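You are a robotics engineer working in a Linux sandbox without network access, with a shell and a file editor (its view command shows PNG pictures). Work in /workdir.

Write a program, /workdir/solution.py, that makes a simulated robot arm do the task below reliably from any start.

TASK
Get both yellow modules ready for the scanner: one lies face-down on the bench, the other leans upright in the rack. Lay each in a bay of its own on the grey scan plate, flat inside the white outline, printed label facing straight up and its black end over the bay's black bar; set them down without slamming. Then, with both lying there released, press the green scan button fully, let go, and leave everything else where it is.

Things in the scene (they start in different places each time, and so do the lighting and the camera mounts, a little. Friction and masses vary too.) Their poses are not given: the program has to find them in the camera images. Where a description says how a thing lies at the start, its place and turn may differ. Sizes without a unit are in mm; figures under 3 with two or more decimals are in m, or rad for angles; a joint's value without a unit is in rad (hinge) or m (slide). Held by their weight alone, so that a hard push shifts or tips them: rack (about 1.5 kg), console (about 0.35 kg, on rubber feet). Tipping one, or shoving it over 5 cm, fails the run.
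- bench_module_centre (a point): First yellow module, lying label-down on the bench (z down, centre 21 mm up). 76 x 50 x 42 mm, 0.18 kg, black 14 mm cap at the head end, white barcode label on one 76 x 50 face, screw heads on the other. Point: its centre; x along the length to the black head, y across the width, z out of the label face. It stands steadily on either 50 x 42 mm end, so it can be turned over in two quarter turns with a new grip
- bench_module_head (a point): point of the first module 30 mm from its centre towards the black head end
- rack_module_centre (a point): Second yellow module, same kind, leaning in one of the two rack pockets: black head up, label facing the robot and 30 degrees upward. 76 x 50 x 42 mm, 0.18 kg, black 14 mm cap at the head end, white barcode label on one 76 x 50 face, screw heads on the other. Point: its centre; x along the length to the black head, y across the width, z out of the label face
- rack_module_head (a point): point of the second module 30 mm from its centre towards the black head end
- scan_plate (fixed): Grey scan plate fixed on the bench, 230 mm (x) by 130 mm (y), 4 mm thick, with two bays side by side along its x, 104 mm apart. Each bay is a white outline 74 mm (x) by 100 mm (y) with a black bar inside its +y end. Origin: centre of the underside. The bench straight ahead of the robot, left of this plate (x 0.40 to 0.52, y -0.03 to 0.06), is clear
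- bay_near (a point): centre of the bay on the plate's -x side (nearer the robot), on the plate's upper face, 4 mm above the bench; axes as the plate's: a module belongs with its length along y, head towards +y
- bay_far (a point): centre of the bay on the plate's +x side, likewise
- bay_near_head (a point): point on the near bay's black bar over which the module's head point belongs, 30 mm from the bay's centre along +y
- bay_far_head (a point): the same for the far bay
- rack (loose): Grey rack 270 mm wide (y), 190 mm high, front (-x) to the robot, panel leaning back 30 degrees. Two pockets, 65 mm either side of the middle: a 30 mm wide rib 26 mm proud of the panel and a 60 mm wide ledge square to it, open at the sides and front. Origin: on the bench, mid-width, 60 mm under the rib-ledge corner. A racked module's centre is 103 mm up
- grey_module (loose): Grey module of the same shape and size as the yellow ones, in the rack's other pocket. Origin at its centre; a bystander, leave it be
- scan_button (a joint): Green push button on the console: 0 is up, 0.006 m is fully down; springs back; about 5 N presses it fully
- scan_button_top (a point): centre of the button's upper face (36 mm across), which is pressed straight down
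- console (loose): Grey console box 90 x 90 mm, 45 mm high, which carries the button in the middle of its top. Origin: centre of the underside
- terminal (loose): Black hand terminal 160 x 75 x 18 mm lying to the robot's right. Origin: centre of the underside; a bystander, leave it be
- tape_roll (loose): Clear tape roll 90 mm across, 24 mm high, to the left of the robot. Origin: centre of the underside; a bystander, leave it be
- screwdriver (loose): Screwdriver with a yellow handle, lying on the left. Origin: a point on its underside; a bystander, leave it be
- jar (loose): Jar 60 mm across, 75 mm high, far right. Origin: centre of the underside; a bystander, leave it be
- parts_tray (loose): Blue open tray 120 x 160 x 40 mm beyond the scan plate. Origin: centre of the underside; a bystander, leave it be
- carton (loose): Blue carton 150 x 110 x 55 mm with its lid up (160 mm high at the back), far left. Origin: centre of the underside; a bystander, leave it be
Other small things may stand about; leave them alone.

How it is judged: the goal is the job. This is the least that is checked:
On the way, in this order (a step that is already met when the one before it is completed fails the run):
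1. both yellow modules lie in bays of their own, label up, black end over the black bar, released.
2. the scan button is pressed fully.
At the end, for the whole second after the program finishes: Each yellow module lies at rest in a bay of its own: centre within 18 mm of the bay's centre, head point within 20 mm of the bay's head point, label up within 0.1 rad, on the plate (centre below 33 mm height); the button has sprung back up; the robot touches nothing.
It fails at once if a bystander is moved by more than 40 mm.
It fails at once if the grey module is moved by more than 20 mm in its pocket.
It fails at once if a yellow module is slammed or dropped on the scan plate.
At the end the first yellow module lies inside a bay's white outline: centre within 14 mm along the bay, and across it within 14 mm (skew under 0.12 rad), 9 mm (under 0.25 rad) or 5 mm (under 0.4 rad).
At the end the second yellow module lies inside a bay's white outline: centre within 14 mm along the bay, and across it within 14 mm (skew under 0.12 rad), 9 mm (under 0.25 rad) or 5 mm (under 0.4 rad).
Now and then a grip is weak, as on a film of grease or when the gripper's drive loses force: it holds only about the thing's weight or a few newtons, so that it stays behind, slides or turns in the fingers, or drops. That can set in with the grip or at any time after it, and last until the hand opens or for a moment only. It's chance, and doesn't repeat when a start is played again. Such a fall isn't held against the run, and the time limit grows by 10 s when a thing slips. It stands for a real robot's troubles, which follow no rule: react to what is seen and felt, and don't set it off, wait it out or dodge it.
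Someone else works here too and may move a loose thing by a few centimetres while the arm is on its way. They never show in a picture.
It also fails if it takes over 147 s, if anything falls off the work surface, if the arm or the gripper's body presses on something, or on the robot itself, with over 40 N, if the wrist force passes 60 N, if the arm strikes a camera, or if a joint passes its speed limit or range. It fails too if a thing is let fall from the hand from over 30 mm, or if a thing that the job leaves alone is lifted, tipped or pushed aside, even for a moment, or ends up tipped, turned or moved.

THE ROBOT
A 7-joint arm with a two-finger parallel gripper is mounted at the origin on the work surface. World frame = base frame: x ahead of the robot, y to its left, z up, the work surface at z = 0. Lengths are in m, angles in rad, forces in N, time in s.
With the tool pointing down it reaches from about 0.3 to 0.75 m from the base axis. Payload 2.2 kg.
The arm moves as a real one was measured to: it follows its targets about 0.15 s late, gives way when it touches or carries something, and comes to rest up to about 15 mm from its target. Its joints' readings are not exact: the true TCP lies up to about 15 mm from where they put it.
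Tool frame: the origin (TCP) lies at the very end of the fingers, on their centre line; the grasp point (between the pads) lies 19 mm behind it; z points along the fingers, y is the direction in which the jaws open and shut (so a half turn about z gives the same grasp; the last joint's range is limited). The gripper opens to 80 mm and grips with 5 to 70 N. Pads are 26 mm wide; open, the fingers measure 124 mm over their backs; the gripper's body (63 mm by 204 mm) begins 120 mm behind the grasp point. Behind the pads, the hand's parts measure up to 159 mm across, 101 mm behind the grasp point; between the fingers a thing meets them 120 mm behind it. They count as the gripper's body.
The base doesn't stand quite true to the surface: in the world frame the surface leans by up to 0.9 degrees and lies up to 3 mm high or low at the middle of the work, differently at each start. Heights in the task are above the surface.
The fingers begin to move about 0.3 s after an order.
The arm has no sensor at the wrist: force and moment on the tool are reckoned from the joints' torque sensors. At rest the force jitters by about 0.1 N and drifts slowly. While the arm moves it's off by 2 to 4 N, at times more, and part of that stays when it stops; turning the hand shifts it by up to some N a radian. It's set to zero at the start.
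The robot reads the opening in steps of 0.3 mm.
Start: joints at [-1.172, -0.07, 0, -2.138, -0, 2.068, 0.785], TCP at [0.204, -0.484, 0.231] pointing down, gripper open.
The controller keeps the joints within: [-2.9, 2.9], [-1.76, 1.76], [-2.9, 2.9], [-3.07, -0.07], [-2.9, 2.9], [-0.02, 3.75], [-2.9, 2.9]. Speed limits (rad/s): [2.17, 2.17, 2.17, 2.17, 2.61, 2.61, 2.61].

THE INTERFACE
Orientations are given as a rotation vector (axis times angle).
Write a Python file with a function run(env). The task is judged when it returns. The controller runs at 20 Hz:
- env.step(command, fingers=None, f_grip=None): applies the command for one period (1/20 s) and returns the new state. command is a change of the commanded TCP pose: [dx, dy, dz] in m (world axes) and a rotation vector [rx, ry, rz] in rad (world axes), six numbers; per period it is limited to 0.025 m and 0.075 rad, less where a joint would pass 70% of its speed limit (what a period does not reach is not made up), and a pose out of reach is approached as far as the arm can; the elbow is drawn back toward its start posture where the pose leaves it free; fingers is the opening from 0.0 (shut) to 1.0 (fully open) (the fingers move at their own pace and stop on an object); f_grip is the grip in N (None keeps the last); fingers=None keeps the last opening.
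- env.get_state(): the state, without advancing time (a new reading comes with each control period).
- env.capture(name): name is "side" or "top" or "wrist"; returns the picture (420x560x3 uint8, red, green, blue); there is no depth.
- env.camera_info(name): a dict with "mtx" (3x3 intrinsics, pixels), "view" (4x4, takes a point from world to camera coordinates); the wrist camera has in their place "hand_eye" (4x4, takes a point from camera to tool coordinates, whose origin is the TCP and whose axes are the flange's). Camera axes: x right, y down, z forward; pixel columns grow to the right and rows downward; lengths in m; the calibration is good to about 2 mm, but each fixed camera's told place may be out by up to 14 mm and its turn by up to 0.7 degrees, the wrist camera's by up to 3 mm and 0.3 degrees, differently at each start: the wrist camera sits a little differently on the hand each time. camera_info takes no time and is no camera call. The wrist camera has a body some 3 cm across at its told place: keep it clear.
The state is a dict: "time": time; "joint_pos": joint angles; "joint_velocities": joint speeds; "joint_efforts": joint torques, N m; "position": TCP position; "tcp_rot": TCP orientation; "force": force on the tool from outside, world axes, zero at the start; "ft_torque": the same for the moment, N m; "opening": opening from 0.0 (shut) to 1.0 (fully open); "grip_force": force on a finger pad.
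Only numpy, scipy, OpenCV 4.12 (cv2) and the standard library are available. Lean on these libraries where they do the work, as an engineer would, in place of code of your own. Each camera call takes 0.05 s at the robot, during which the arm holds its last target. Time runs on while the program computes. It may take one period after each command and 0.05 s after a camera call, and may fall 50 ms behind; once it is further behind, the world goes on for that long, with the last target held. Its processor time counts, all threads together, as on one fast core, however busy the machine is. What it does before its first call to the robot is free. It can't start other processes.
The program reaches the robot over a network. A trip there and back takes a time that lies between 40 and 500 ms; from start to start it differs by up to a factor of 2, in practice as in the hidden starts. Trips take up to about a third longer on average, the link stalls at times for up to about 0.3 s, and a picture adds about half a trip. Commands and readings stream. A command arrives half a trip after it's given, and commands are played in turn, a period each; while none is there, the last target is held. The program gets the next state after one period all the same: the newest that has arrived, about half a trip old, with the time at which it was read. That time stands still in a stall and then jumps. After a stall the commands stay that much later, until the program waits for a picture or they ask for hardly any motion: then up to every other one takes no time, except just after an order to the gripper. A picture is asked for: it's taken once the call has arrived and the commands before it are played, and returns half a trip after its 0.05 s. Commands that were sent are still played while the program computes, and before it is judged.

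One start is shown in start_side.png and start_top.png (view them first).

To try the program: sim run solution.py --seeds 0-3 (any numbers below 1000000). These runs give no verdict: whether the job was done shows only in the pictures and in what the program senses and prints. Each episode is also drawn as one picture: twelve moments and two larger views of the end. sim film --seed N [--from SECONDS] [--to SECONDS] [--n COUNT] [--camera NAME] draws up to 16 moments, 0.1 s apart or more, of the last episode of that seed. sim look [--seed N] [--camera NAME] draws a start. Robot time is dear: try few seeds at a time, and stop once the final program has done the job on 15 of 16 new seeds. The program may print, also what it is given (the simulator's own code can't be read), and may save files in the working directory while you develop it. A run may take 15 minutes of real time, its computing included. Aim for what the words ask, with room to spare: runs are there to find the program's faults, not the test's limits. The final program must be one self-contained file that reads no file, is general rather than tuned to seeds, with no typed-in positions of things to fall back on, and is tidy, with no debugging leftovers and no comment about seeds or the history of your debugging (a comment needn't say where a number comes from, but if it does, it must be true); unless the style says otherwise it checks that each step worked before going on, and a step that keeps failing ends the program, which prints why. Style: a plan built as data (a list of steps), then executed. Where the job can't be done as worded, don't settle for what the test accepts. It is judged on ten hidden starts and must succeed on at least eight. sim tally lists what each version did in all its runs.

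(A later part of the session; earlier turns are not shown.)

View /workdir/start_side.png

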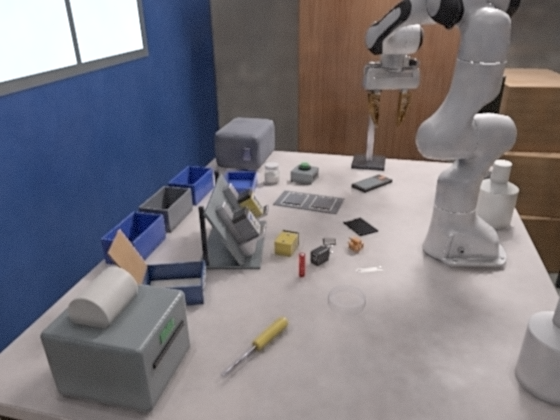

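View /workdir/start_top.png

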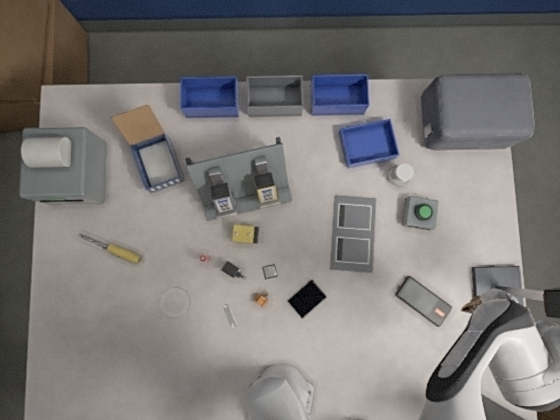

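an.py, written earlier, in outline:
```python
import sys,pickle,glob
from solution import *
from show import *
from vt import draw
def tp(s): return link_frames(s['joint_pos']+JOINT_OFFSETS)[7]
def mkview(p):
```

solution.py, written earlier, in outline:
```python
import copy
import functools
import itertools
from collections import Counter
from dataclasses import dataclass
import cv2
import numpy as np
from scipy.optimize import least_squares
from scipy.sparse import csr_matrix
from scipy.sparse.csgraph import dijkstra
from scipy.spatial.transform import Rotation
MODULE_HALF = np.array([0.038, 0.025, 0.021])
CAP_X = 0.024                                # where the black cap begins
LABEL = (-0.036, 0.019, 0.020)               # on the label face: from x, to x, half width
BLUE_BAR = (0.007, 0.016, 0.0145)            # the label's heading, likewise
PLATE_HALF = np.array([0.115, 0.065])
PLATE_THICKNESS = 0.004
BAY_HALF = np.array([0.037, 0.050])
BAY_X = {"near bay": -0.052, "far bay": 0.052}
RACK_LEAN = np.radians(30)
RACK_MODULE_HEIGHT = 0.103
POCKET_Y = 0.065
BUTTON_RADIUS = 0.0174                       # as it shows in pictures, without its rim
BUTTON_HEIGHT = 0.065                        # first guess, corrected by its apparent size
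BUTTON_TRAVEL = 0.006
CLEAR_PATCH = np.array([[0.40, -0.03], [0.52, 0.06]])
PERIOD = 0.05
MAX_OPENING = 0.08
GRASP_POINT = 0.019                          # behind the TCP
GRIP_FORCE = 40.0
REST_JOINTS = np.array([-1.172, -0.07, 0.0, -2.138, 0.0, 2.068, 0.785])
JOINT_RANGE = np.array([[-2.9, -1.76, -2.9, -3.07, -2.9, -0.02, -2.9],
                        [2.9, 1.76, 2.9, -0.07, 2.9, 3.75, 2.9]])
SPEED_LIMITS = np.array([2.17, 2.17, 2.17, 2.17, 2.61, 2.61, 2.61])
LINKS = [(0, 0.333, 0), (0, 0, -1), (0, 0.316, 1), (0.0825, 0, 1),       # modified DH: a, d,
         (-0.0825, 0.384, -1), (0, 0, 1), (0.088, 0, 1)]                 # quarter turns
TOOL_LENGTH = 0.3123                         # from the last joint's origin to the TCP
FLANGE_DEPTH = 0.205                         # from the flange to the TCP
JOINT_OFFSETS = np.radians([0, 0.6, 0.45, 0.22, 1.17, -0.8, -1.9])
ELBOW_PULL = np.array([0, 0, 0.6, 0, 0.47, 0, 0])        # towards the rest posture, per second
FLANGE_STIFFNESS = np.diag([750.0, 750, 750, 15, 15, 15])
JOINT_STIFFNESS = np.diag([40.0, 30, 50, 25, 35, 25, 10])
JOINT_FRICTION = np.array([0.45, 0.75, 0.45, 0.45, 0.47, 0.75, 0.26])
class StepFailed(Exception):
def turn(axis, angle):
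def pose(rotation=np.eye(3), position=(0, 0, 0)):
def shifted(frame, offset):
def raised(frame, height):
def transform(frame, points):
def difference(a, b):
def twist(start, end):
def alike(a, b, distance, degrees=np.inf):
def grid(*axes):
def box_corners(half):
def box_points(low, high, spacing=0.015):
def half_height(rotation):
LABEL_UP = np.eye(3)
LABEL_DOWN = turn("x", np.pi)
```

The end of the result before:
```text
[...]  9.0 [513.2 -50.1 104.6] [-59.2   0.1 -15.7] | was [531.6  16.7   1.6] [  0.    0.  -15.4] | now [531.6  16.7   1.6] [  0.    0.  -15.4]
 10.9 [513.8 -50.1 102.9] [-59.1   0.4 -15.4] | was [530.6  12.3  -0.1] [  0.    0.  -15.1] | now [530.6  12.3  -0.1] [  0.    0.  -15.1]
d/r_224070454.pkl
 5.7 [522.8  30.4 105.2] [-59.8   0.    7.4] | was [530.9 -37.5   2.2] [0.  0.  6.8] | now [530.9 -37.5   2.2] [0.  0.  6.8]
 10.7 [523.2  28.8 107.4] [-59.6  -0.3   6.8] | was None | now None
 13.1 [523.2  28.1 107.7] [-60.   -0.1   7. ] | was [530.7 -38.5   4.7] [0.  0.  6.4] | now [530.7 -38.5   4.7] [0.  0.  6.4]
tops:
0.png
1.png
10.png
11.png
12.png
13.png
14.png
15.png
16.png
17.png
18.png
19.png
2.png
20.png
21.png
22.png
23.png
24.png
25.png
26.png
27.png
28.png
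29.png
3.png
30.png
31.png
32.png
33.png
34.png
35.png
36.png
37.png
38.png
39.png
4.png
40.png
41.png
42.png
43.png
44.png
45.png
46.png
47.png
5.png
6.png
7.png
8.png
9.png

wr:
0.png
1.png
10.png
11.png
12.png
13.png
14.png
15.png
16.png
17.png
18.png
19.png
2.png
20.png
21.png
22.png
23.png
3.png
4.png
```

```bash
cd /workdir && cat > rk2.py <<'E'
from an import *
for fn in sys.argv[1:]:
  log,pics,marks=pickle.load(open(fn,'rb'));print(fn)
  for p in pics:
    v=mkview(p)
    for name,cam,a,k,r,dt in p[4]:
        v.frame=cam
        if name=='find_rack':
            m=a[0];w=v.relative_to(m)
            for px in blobs(v.blueness>.2,20):
                P=w.cast(px,MODULE_HALF[2]);c=P.mean(0)
                if abs(c[0]-.0115)<.04 and abs(abs(c[1])-.13)<.04 or abs(c[1])<.02:
                    g=sample(v.grey,w.project(c+np.array([[(.02,y,0) for y in(-.012,0,.012)],[(-.006,y,0) for y in(-.012,0,.012)],[(-.02,y,0) for y in(-.018,0,.018)]])))
                    print(' %.1f'%p[2]['time'],len(px),c*1e3,P.std(0)[:2]*3.46e3,g.mean(1)*100)
E
python3 rk2.py old/r_*.pkl d/r_*.pkl
cat > dbg2.py <<'E'
from an import *
import solution as S
log,pics,marks=pickle.load(open(sys.argv[1],'rb'))
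out=[]
rf=S.Patch.refine
for t in sys.argv[2:]:
  p=min(pics,key=lambda p:abs(p[2]['time']-float(t)));v=mkview(p)
  for name,cam,a,k,r,dt in p[4]:
    if name!='find_modules':continue
    v.frame=cam
    def refine(self,g):
        f,m=rf(self,g);print('  guess',fmt(g),'fit',fmt(f),'matched %.2f'%m,'rate %.0f %.2f'%self.rate(f),'guess rate %.0f %.2f'%self.rate(g))
        o=cv2.resize(p[1],None,fx=3,fy=3,interpolation=cv2.INTER_CUBIC);draw(o,v,f,3)
        c=(v.project(f[:3,3])*3).astype(int).clip(250,(1680-250,1260-250));out.append(o[c[1]-250:c[1]+250,c[0]-250:c[0]+250]);return f,m
    S.Patch.refine=refine
    print(t,[fmt(m) for m in S.find_modules(v,*a,**k)])
montage(out[:12],4,'m.png')
E
python3 dbg2.py d/r_223999800.pkl 57.3 67.1 71.8 80.2
```

View /workdir/m.png

```text
old/r_222949816.pkl
 5.7 2883 [ 50.2 131.3  21. ] [124.9  78.2] [79.2 58.3 50.4]
 5.7 191 [  10.8 -126.3   21. ] [ 8.1 27.5] [28.6 73.  69.8]
 5.7 164 [11.4  0.2 21. ] [ 7.  27.8] [35.3 86.2 81.1]
 7.7 14667 [166.   17.3  21. ] [44.4 66.3] [82.6 80.9 57.9]
 7.7 216 [11.4  0.  21. ] [ 7.  27.8] [ 45.2 108.  103.1]
 9.6 6400 [131.1  17.5  21. ] [13.2 43.8] [67.3 70.9 92.3]
 9.6 517 [11.5  0.1 21. ] [ 8.  28.5] [ 38.3 120.  107.1]
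 9.6 484 [  12.4 -125.8   21. ] [ 8.1 28.2] [37.4 93.6 67.2]
 9.6 36 [ -0.  155.6  21. ] [5.6 3.3] [ 64.1  82.6 133.8]
old/r_223384687.pkl
 5.8 9559 [180.3  12.9  21. ] [41.4 59.1] [23.  51.6 44.8]
 5.8 130 [  4.7 128.1  21. ] [ 7.4 27.2] [26.4 55.7 58.5]
 5.8 119 [11.1 -0.9 21. ] [ 6.2 26.6] [26.1 54.5 56.4]
old/r_223423762.pkl
 6.1 172 [ 10.6 126.8  21. ] [ 8.  26.5] [25.  66.9 62.7]
 6.1 149 [11.1 -0.4 21. ] [ 7.  25.8] [23.  63.2 61.2]
 7.9 210 [11.8  0.1 21. ] [ 6.8 26.2] [32.2 73.5 77.6]
 7.9 29 [ 10.7 139.   21. ] [4.4 6.5] [39.  77.  66.3]
 10.1 563 [ 10.4 127.3  21. ] [ 8.4 28.7] [ 48.5 101.1  85.6]
 10.1 493 [11.3 -0.  21. ] [ 7.8 27.9] [38.8 84.9 64.6]
old/r_223622807.pkl
 4.9 9308 [  48.3 -118.6   21. ] [ 91.3 105.3] [45.2 47.6 43.1]
 4.9 184 [  8.5 132.1  21. ] [ 9.1 27.2] [20.2 78.2 72.4]
 4.9 173 [11.5 -0.3 21. ] [ 8.2 27.5] [23.1 77.2 70.4]
 7.1 253 [11.7 -0.5 21. ] [ 7.5 27.8] [ 47.1 115.3 108.3]
 9.1 528 [ 10.3 131.7  21. ] [ 8.  28.9] [ 59.1 136.8  98.4]
 9.1 475 [11.5 -0.9 21. ] [ 7.4 27.9] [51.7 91.7 75.2]
old/r_223624362.pkl
 5.3 10225 [189.3  -0.3  21. ] [48.9 73.3] [19.7 53.3 38.9]
 5.3 96 [  5.1 129.4  21. ] [ 6.7 27. ] [25.8 59.2 60.3]
 5.3 89 [11.9 -0.6 21. ] [ 5.9 25.5] [24.7 56.4 57.8]
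 8.9 98 [11.6  1.2 21. ] [ 4.6 23.1] [33.3 60.9 62.3]
 8.9 27 [ 10.1 137.5  21. ] [4.1 7.4] [39.8 71.7 66.4]
 10.8 1577 [138.6 -16.3  21. ] [ 5.1 19. ] [57.3 68.1 61.4]
 10.8 294 [  9.8 130.   21. ] [ 6.1 28.3] [49.7 87.6 78.2]
 10.8 286 [11.5 -0.4 21. ] [ 6.1 26.6] [38.2 76.2 65.3]
old/r_223629156.pkl
 5.5 11277 [  31.6 -140.7   21. ] [102.1 135.9] [49.6 52.4 51.7]
 5.5 156 [  8.6 136.5  21. ] [ 8.5 27. ] [24.9 70.4 67.9]
 5.5 138 [10.9  0.1 21. ] [ 7.3 26.3] [18.4 65.3 66.5]
 7.8 203 [11.6 -0.6 21. ] [ 6.1 27.3] [45.4 97.1 91.1]
 9.6 565 [ 11.2 133.8  21. ] [ 8.2 28.3] [ 58.5 130.  107.5]
 9.6 452 [11.7 -0.3 21. ] [ 6.9 27.6] [42.3 92.3 79.3]
old/r_223633713.pkl
 5.2 3556 [ -0.6 148.   21. ] [144.6 141. ] [36.8 52.5 73.1]
 5.2 160 [  10.2 -129.9   21. ] [ 8.  26.7] [26.6 80.7 81.6]
 5.2 129 [11.7  0.7 21. ] [ 6.9 26.4] [19.1 58.9 58.9]
 7.7 11590 [161.    6.2  21. ] [33.8 67.3] [75.4 43.  75.1]
 7.7 4247 [ 44.7 137.7  21. ] [108.9  93.5] [ 88.9  86.3 109.9]
 7.7 170 [11.7 -0.1 21. ] [ 5.5 26. ] [45.4 89.3 84.2]
 9.7 7074 [ 31.5 127.5  21. ] [110.2  90.9] [ 62.8  89.2 120.6]
 9.7 6346 [130.1  10.9  21. ] [10.9 50.6] [52.5 77.5 70.3]
 9.7 457 [  12.1 -129.5   21. ] [ 7.4 28.2] [ 57.7 126.1  91.5]
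 9.7 420 [11.8 -0.7 21. ] [ 6.8 27.5] [46.6 92.5 81.7]
d/r_223976654.pkl
 5.0 9905 [  49.5 -126.3   21. ] [ 93.2 108.8] [46.3 48.8 46.1]
 5.0 170 [11.6 -0.2 21. ] [ 8.5 27.4] [22.8 76.1 69.8]
 5.0 168 [  8.5 133.   21. ] [ 8.8 28.3] [20.8 78.  75.3]
 7.2 287 [11.7  0.1 21. ] [ 8.  28.2] [ 45.  119.  109.6]
 9.1 545 [ 10.8 131.6  21. ] [ 8. 29.] [ 58.5 137.1  95.1]
 9.1 494 [11.8 -0.6 21. ] [ 7.6 27.9] [51.3 91.3 73.1]
d/r_223984234.pkl
 5.1 536 [197.   17.3  21. ] [ 9.  63.3] [25.7 54.3 60.9]
 5.1 88 [  7.8 136.2  21. ] [ 6.5 26.7] [23. 52. 54.]
 5.1 84 [11.5 -0.2 21. ] [ 5.6 25.3] [20.7 50.3 48.9]
 8.8 166 [11.8 -0.5 21. ] [ 4.9 25.7] [29.4 52.7 50.6]
 10.9 2119 [127.9 -13.5  21. ] [ 8.3 34.9] [53.1 99.  62. ]
 10.9 491 [  9.7 135.1  21. ] [ 7.5 28.9] [39.2 91.  71.1]
 10.9 461 [11.6 -0.2 21. ] [ 7. 28.] [35.  82.8 64.3]
d/r_223999800.pkl
 5.3 11211 [192.2  -8.8  21. ] [51.4 78.6] [18.6 53.5 43.5]
 5.3 92 [  7.2 129.8  21. ] [ 6.8 26.2] [25.9 59.3 61.5]
 5.3 91 [12.  -0.4 21. ] [ 6.1 25.1] [25.  55.6 57.2]
 9.0 190 [185.3   0.2  21. ] [ 2.2 10. ] [37.1 72.6 98.2]
 9.0 118 [11.5  1.  21. ] [ 4.8 25.2] [30.4 63.4 63.5]
 9.0 27 [ 10.  139.1  21. ] [4.8 6.6] [38.1 63.  62.2]
 10.9 1511 [137.6 -14.9  21. ] [ 4.8 20.2] [61.1 63.3 60.9]
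 10.9 319 [11.4 -0.2 21. ] [ 6.6 27.6] [37.4 77.2 66.8]
 10.9 308 [ 10.1 129.5  21. ] [ 6.2 28.1] [47.9 87.9 77.8]
d/r_224070454.pkl
 5.7 87 [   9.3 -137.7   21. ] [ 6.2 25.8] [22.6 56.9 60.5]
 5.7 58 [12. -1. 21.] [ 4.5 23.9] [23.9 54.1 58.3]
 10.7 224 [12.  -0.1 21. ] [ 6.7 27.8] [27.6 59.5 57.6]
 13.1 493 [11.9 -0.4 21. ] [ 7.6 28.8] [32.8 72.3 60.2]
 13.1 440 [   9.3 -135.3   21. ] [ 8.6 23.2] [29.9 81.  93.6]
  guess [ 0.8 -5.6 -3.1] [125.   0. 180.] fit [  0.9   2.7 -17.4] [ 125.   -0. -180.] matched 0.71 rate 3651 0.64 guess rate 3150 0.61
  guess [-6.8 -5.6 -3.1] [ 145.    0. -180.] fit [ -6.3   0.9 -15.2] [ 143.9   -0.  -180. ] matched 0.45 rate 3392 0.43 guess rate 2280 0.33
  guess [-21.7  -5.6  -3.1] [ 165.    0. -180.] fit [-23.6  -3.2  -2.8] [ 164.8    0.1 -179.9] matched 0.23 rate 1939 0.23 guess rate 2164 0.27
  guess [-6.8 -5.6 -3.1] [-165.    0.  180.] fit [ -4.6   0.9 -13.9] [-164.9   -0.  -179.9] matched 0.29 rate 1188 0.12 guess rate 526 0.06
57.3 ['[  0.9   2.7 -17.4] [ 125.   -0. -180.]']
  guess [423.1  34.8  32.8] [-90.6  -2.1 119.4] fit [421.5  27.4  48.3] [-90.6  -2.1 119.4] matched 0.73 rate 4651 0.69 guess rate 3629 0.65
  guess [416.7  29.6  36. ] [ -90.    0. -150.] fit [412.   30.2  23. ] [ -89.8    0.  -150.3] matched 0.52 rate 3508 0.66 guess rate 4111 0.67
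  guess [416.7  29.6  36. ] [-90.   0.  30.] fit [412.   30.2  23. ] [-90.2  -0.   29.7] matched 0.52 rate 3508 0.66 guess rate 4111 0.67
  guess [416.9  11.2 101. ] [-60.   0. -45.] fit [416.9  11.2 101. ] [-60.   0. -45.] matched 0.00 rate 4915 0.31 guess rate 4915 0.31
67.1 ['[421.5  27.4  48.3] [-90.6  -2.1 119.4]']
  guess [422.7  35.1  33.3] [-90.6  -2.1 119.6] fit [421.6  27.6  47.8] [-90.5  -2.3 119.7] matched 0.74 rate 4699 0.68 guess rate 3828 0.66
  guess [420.9   3.3 101. ] [-60.   0. -30.] fit [420.9   3.3 101. ] [-60.   0. -30.] matched 0.00 rate 2680 0.15 guess rate 2680 0.15
  guess [416.1  30.4  36. ] [ -90.    0. -150.] fit [412.   30.4  22.6] [ -89.6    0.1 -150. ] matched 0.55 rate 3658 0.67 guess rate 2863 0.45
  guess [416.1  30.4  36. ] [-90.   0.  30.] fit [412.   30.4  22.6] [-90.4  -0.1  30. ] matched 0.55 rate 3658 0.67 guess rate 2863 0.45
71.8 ['[421.6  27.6  47.8] [-90.5  -2.3 119.7]']
  guess [-3.8  1.1 -3.5] [125.   0. 180.] fit [  1.5   2.6 -17.8] [ 125.    -0.  -179.9] matched 0.72 rate 3832 0.67 guess rate 3928 0.79
80.2 ['[  1.5   2.6 -17.8] [ 125.    -0.  -179.9]']
```

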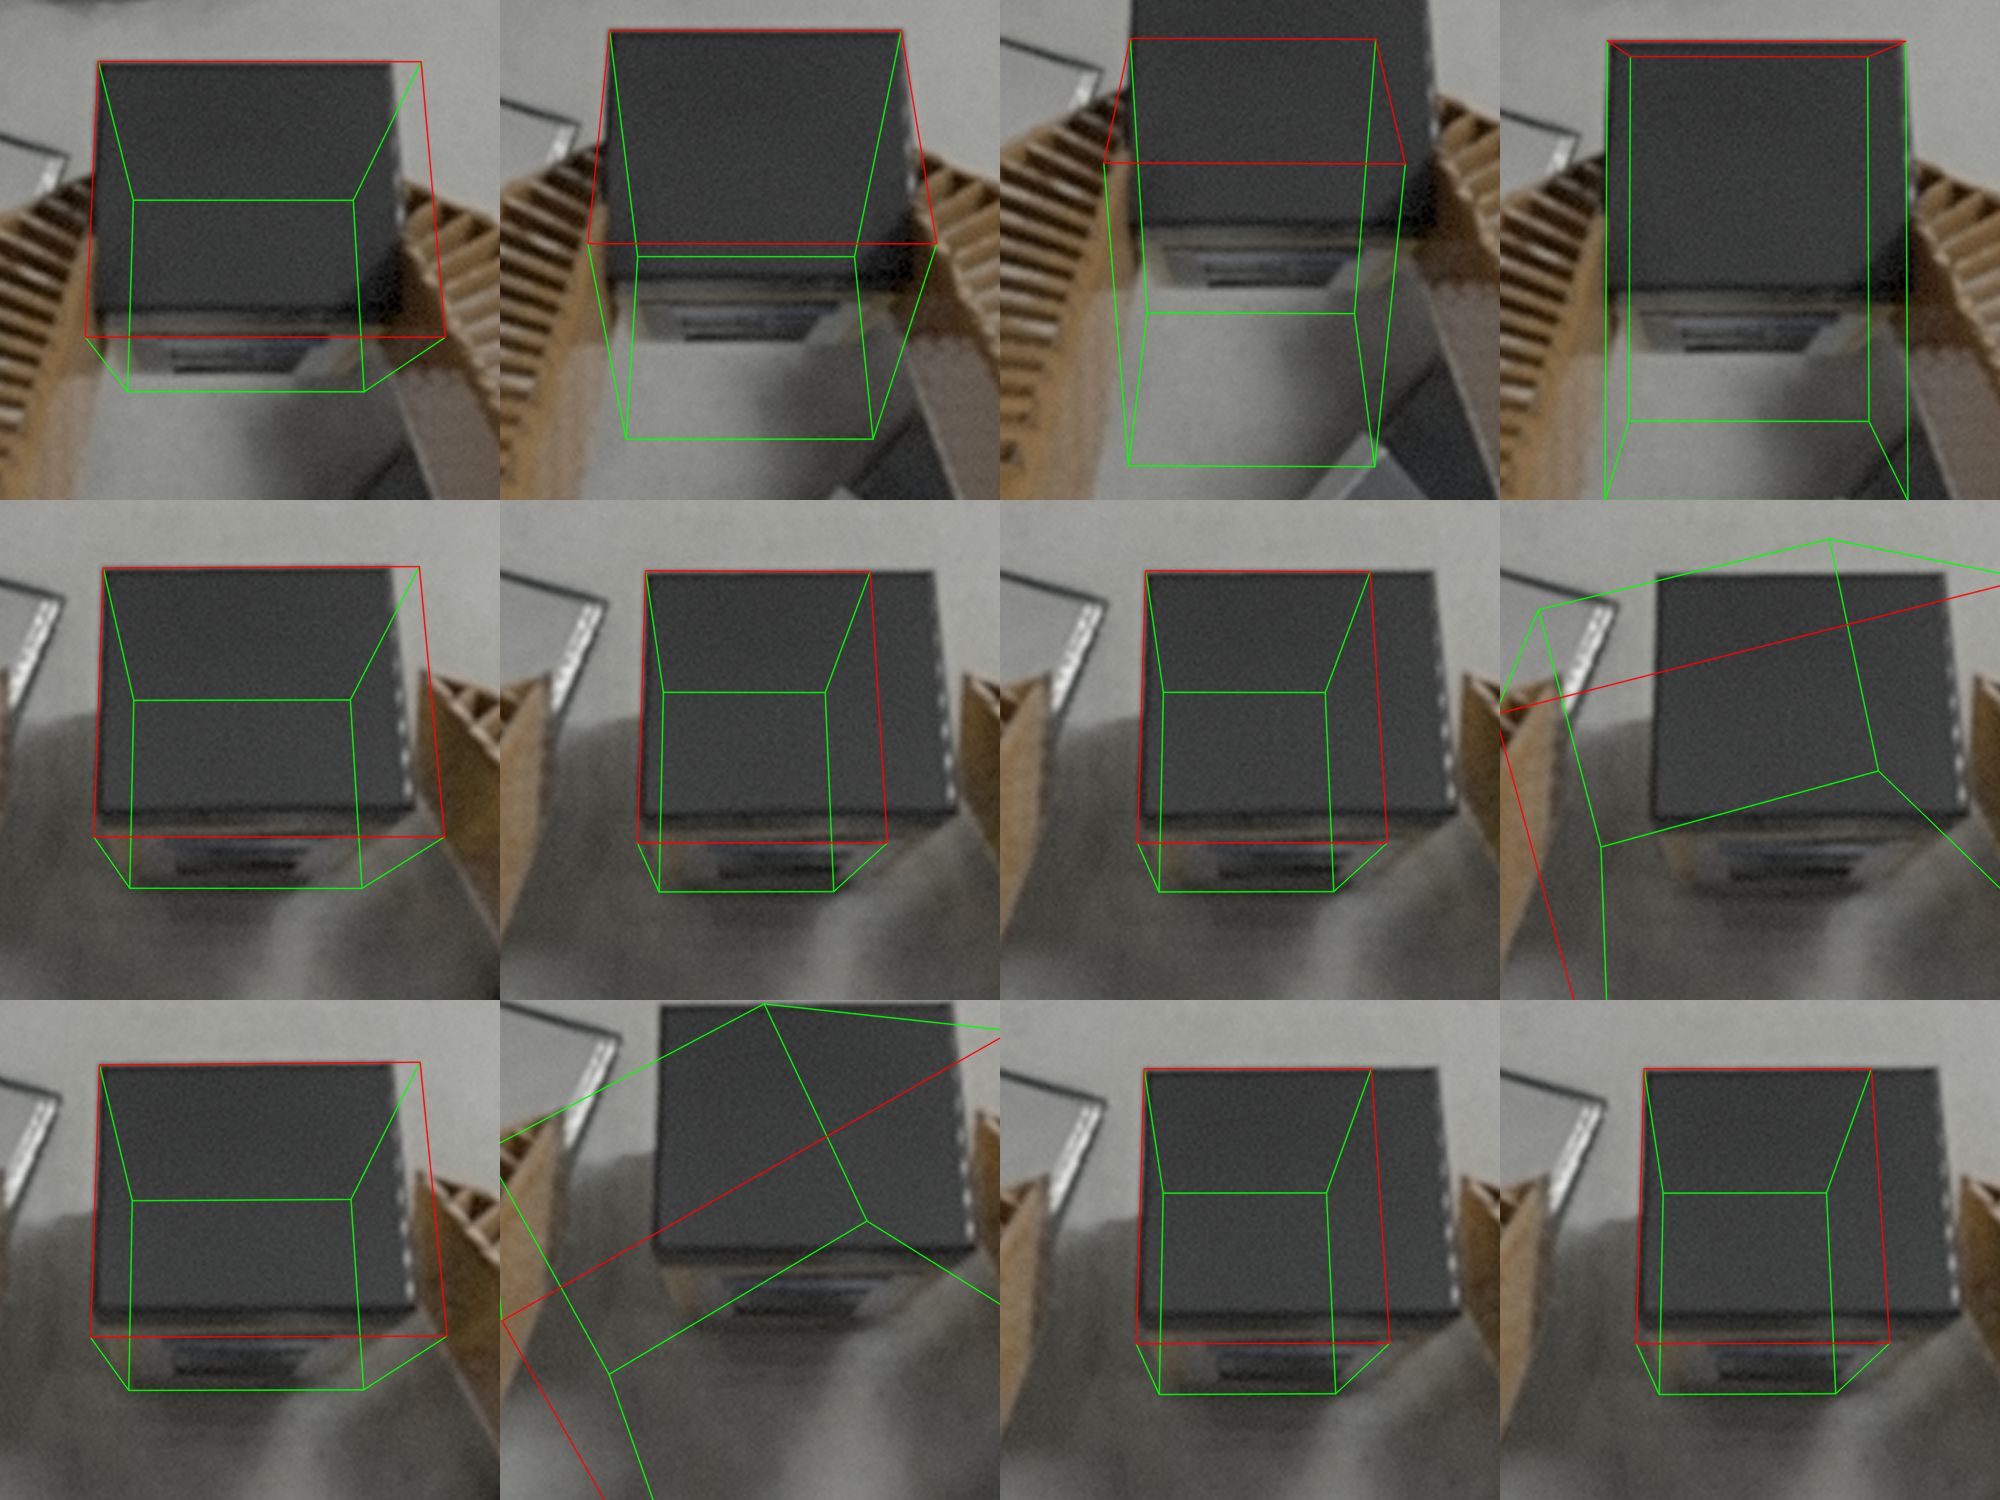

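```bash
cd /workdir && python3 dbg2.py d/r_224070454.pkl 73.8; python3 an.py d/r_224070454.pkl 60 125 | cut -c1-200;  cp m.png m4.png; python3 dbg2.py d/r_224070454.pkl 73.8 >/dev/null
```

View /workdir/m4.png

View /workdir/m.png

```text
  guess [424.6   1.   38.3] [ 90.1  -1.2 134.4] fit [420.9   5.2  44.3] [ 89.2  -0.6 134.8] matched 0.86 rate 1061 0.14 guess rate 758 0.10
  guess [415.9   9.8  22.7] [  0.   0. 135.] fit [418.4   4.   18.9] [  0.7   0.3 128.1] matched 0.37 rate 602 0.10 guess rate 316 0.05
  guess [405.5  19.6  39.7] [-90.  -0. -45.] fit [418.4   3.7  17.1] [-90.1  -0.4 -53.7] matched 0.42 rate -68 -0.01 guess rate -2383 -0.32
  guess [409.4  16.1  22.7] [  0.   0. 165.] fit [404.7  21.   28.8] [ -0.5  -0.9 144.6] matched 0.42 rate 1985 0.25 guess rate -1506 -0.19
  guess [560.3   9.6  38.3] [ 90.1  -1.2 134.4] fit [560.3   9.6  38.3] [ 90.1  -1.2 134.4] matched 0.00 rate -109 -0.03 guess rate -109 -0.03
  guess [529.   38.9  22.7] [  0.   0. 135.] fit [529.   38.9  22.7] [  0.   0. 135.] matched 0.00 rate 1196 0.24 guess rate 1196 0.24
  guess [496.3  41.2  26.7] [-150.  -90.   -0.] fit [516.5  60.4  23.6] [-132.4  -89.8   55.8] matched 0.11 rate -2172 -0.37 guess rate 238 0.05
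  guess [496.3  41.2  26.7] [150.  90.  -0.] fit [516.5  60.4  23.6] [ -47.6   89.8 -124.2] matched 0.12 rate -1202 -0.21 guess rate 146 0.03
  guess [422.5   5.1  38.3] [ 90.1  -1.2 134.4] fit [420.9   5.1  44.3] [ 89.2  -0.6 134.9] matched 0.85 rate 978 0.13 guess rate 1535 0.20
73.8 []
63.0 wrist tool [423.5   2.2 119.6   2.7  -3.   45.5] op 39.9 F 40
      mod 36 held 0.05s ['[ 0.7  0.1 -7.1] [-90.1  -5.8  89.8]'] exp [-1.3  0.  -3.1] [-90.1  -4.5  89.9]
70.4 wrist tool [424.6   6.7 115.9   4.9  -4.8  44.9] op 79.8 F 0
      mod 151  0.16s ['[423.1   4.2  38.3] [ 90.1  -1.2 134.4]'] exp [422.    4.7  43. ] [ 90.1  -0.6 135. ]
73.8 wrist tool [427.6   3.2 118.1 -28.2 -30.1 135.5] op 79.8 F 0
      mod 151  0.18s [] exp [423.1   4.2  38.3] [ 90.1  -1.2 134.4]
78.5 wrist tool [394.7   1.4 232.    0.2   2.9   1.3] op 79.8 F 0
      mod 151  0.17s ['[421.7   1.8  32.9] [ 90.    0.9 134.5]'] 
82.8 wrist tool [423.7  -0.7 107.4 -40.4 -34.4 134.1] op 79.8 F 0
      mod 151  0.11s ['[422.3   5.7  41.8] [ 90.   -0.3 135.9]'] exp [421.7   1.8  32.9] [ 90.    0.9 134.5]
85.0 wrist tool [424.5   1.5  46.5 -38.5 -39.4 136.2] op 79.8 F 0
      mod 151  0.10s ['[422.7   4.3  39.3] [ 89.7  -0.5 134.3]'] exp [422.3   5.7  41.8] [ 90.   -0.3 135.9]
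89.1 wrist tool [427.5   1.9 112.8 -38.6 -39.  134.2] op 47.5 F 40
      mod 36 held 0.15s ['[ 2.6 -0.5 -8.1] [-143.2    0.1 -179.9]'] exp [ 2.2 -0.  -4. ] [-145.    0. -180.]
93.3 wrist tool [ 395.2 -238.3   78.7   32.8  -13.    68.2] op 47.5 F 40
      mod 36 held 0.11s ['[ 2.6 -0.6 -5.7] [-141.6    0.1 -179.7]'] exp [ 2.6 -0.5 -8.1] [-143.2    0.1 -179.9]
      plate None
100.4 wrist tool [ 382.4 -285.    85.9   35.2  -17.2   67.1] op 69.9 F 0
      mod 151  0.09s ['[ 377.2 -278.9   30.4] [-1.9 -0.6 66.3]'] exp [ 373.7 -281.1   33. ] [-1.1 -0.5 65.8]
      plate [ 421.4 -311.6   11.2] [ -0.9   0.6 -25.5]
103.1 wrist tool [ 380.9 -275.2   91.4   15.9   -8.1   66.2] op 69.9 F 0
      mod 151  0.07s ['[ 377.  -278.7   31.6] [-1.5 -0.7 66.4]'] exp [ 377.2 -278.9   30.4] [-1.9 -0.6 66.3]
105.2 wrist tool [ 374.2 -277.5   36.6   14.7   -7.5   66.4] op 69.9 F 0
      mod 151  0.17s ['[ 377.4 -279.2   30.1] [-0.7 -0.8 66.5]'] exp [ 377.  -278.7   31.6] [-1.5 -0.7 66.4]
109.2 wrist tool [ 381.3 -278.8   83.6   14.2   -7.2   66.5] op 47.5 F 40
      mod 36 held 0.14s ['[-0.7 -0.6 -6.5] [-162.5    0.1 -179.7]'] exp [-0.5 -0.  -4.5] [-165.    0.  180.]
110.9 wrist tool [ 361.9 -316.    88.1   15.8   -9.3   64.2] op 47.5 F 40
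      mod 36 held 0.18s ['[-1.5 -0.6 -5.9] [-159.7    0.1 -179.8]'] exp [-0.7 -0.6 -6.5] [-162.5    0.1 -179.7]
      plate [ 422.4 -310.4   10.2] [ -1.    0.6 -25.4]
118.5 wrist tool [ 349.3 -275.4  238.8   -0.9    0.2  -38.1] op 79.8 F 0
      mod 151  0.19s ['[ 353.5 -280.2   28.1] [ 0.   1.5 71.3]', '[ 469.7 -335.1   30.8] [-0.1 -2.8 65. ]'] 
122.2 wrist tool [ 355.8 -274.7   86.2   -8.9    5.4   71. ] op 79.8 F 0
      mod 151  0.11s ['[ 354.1 -274.9   27.2] [-1.3  2.1 71.8]'] exp [ 353.5 -280.2   28.1] [ 0.   1.5 71.3]
124.4 wrist tool [ 352.7 -278.2   31.6  -12.7    6.4   72.4] op 79.8 F 0
      mod 151  0.21s ['[ 354.5 -272.8   27.9] [-2.9  2.4 72.3]'] exp [ 354.1 -274.9   27.2] [-1.3  2.1 71.8]
/workdir/solution.py:427: UserWarning: Gimbal lock detected. Setting third angle to zero since it is not possible to uniquely determine all angles.
  frame, matched = self.refine(guess)
/workdir/solution.py:427: UserWarning: Gimbal lock detected. Setting third angle to zero since it is not possible to uniquely determine all angles.
  frame, matched = self.refine(guess)
```

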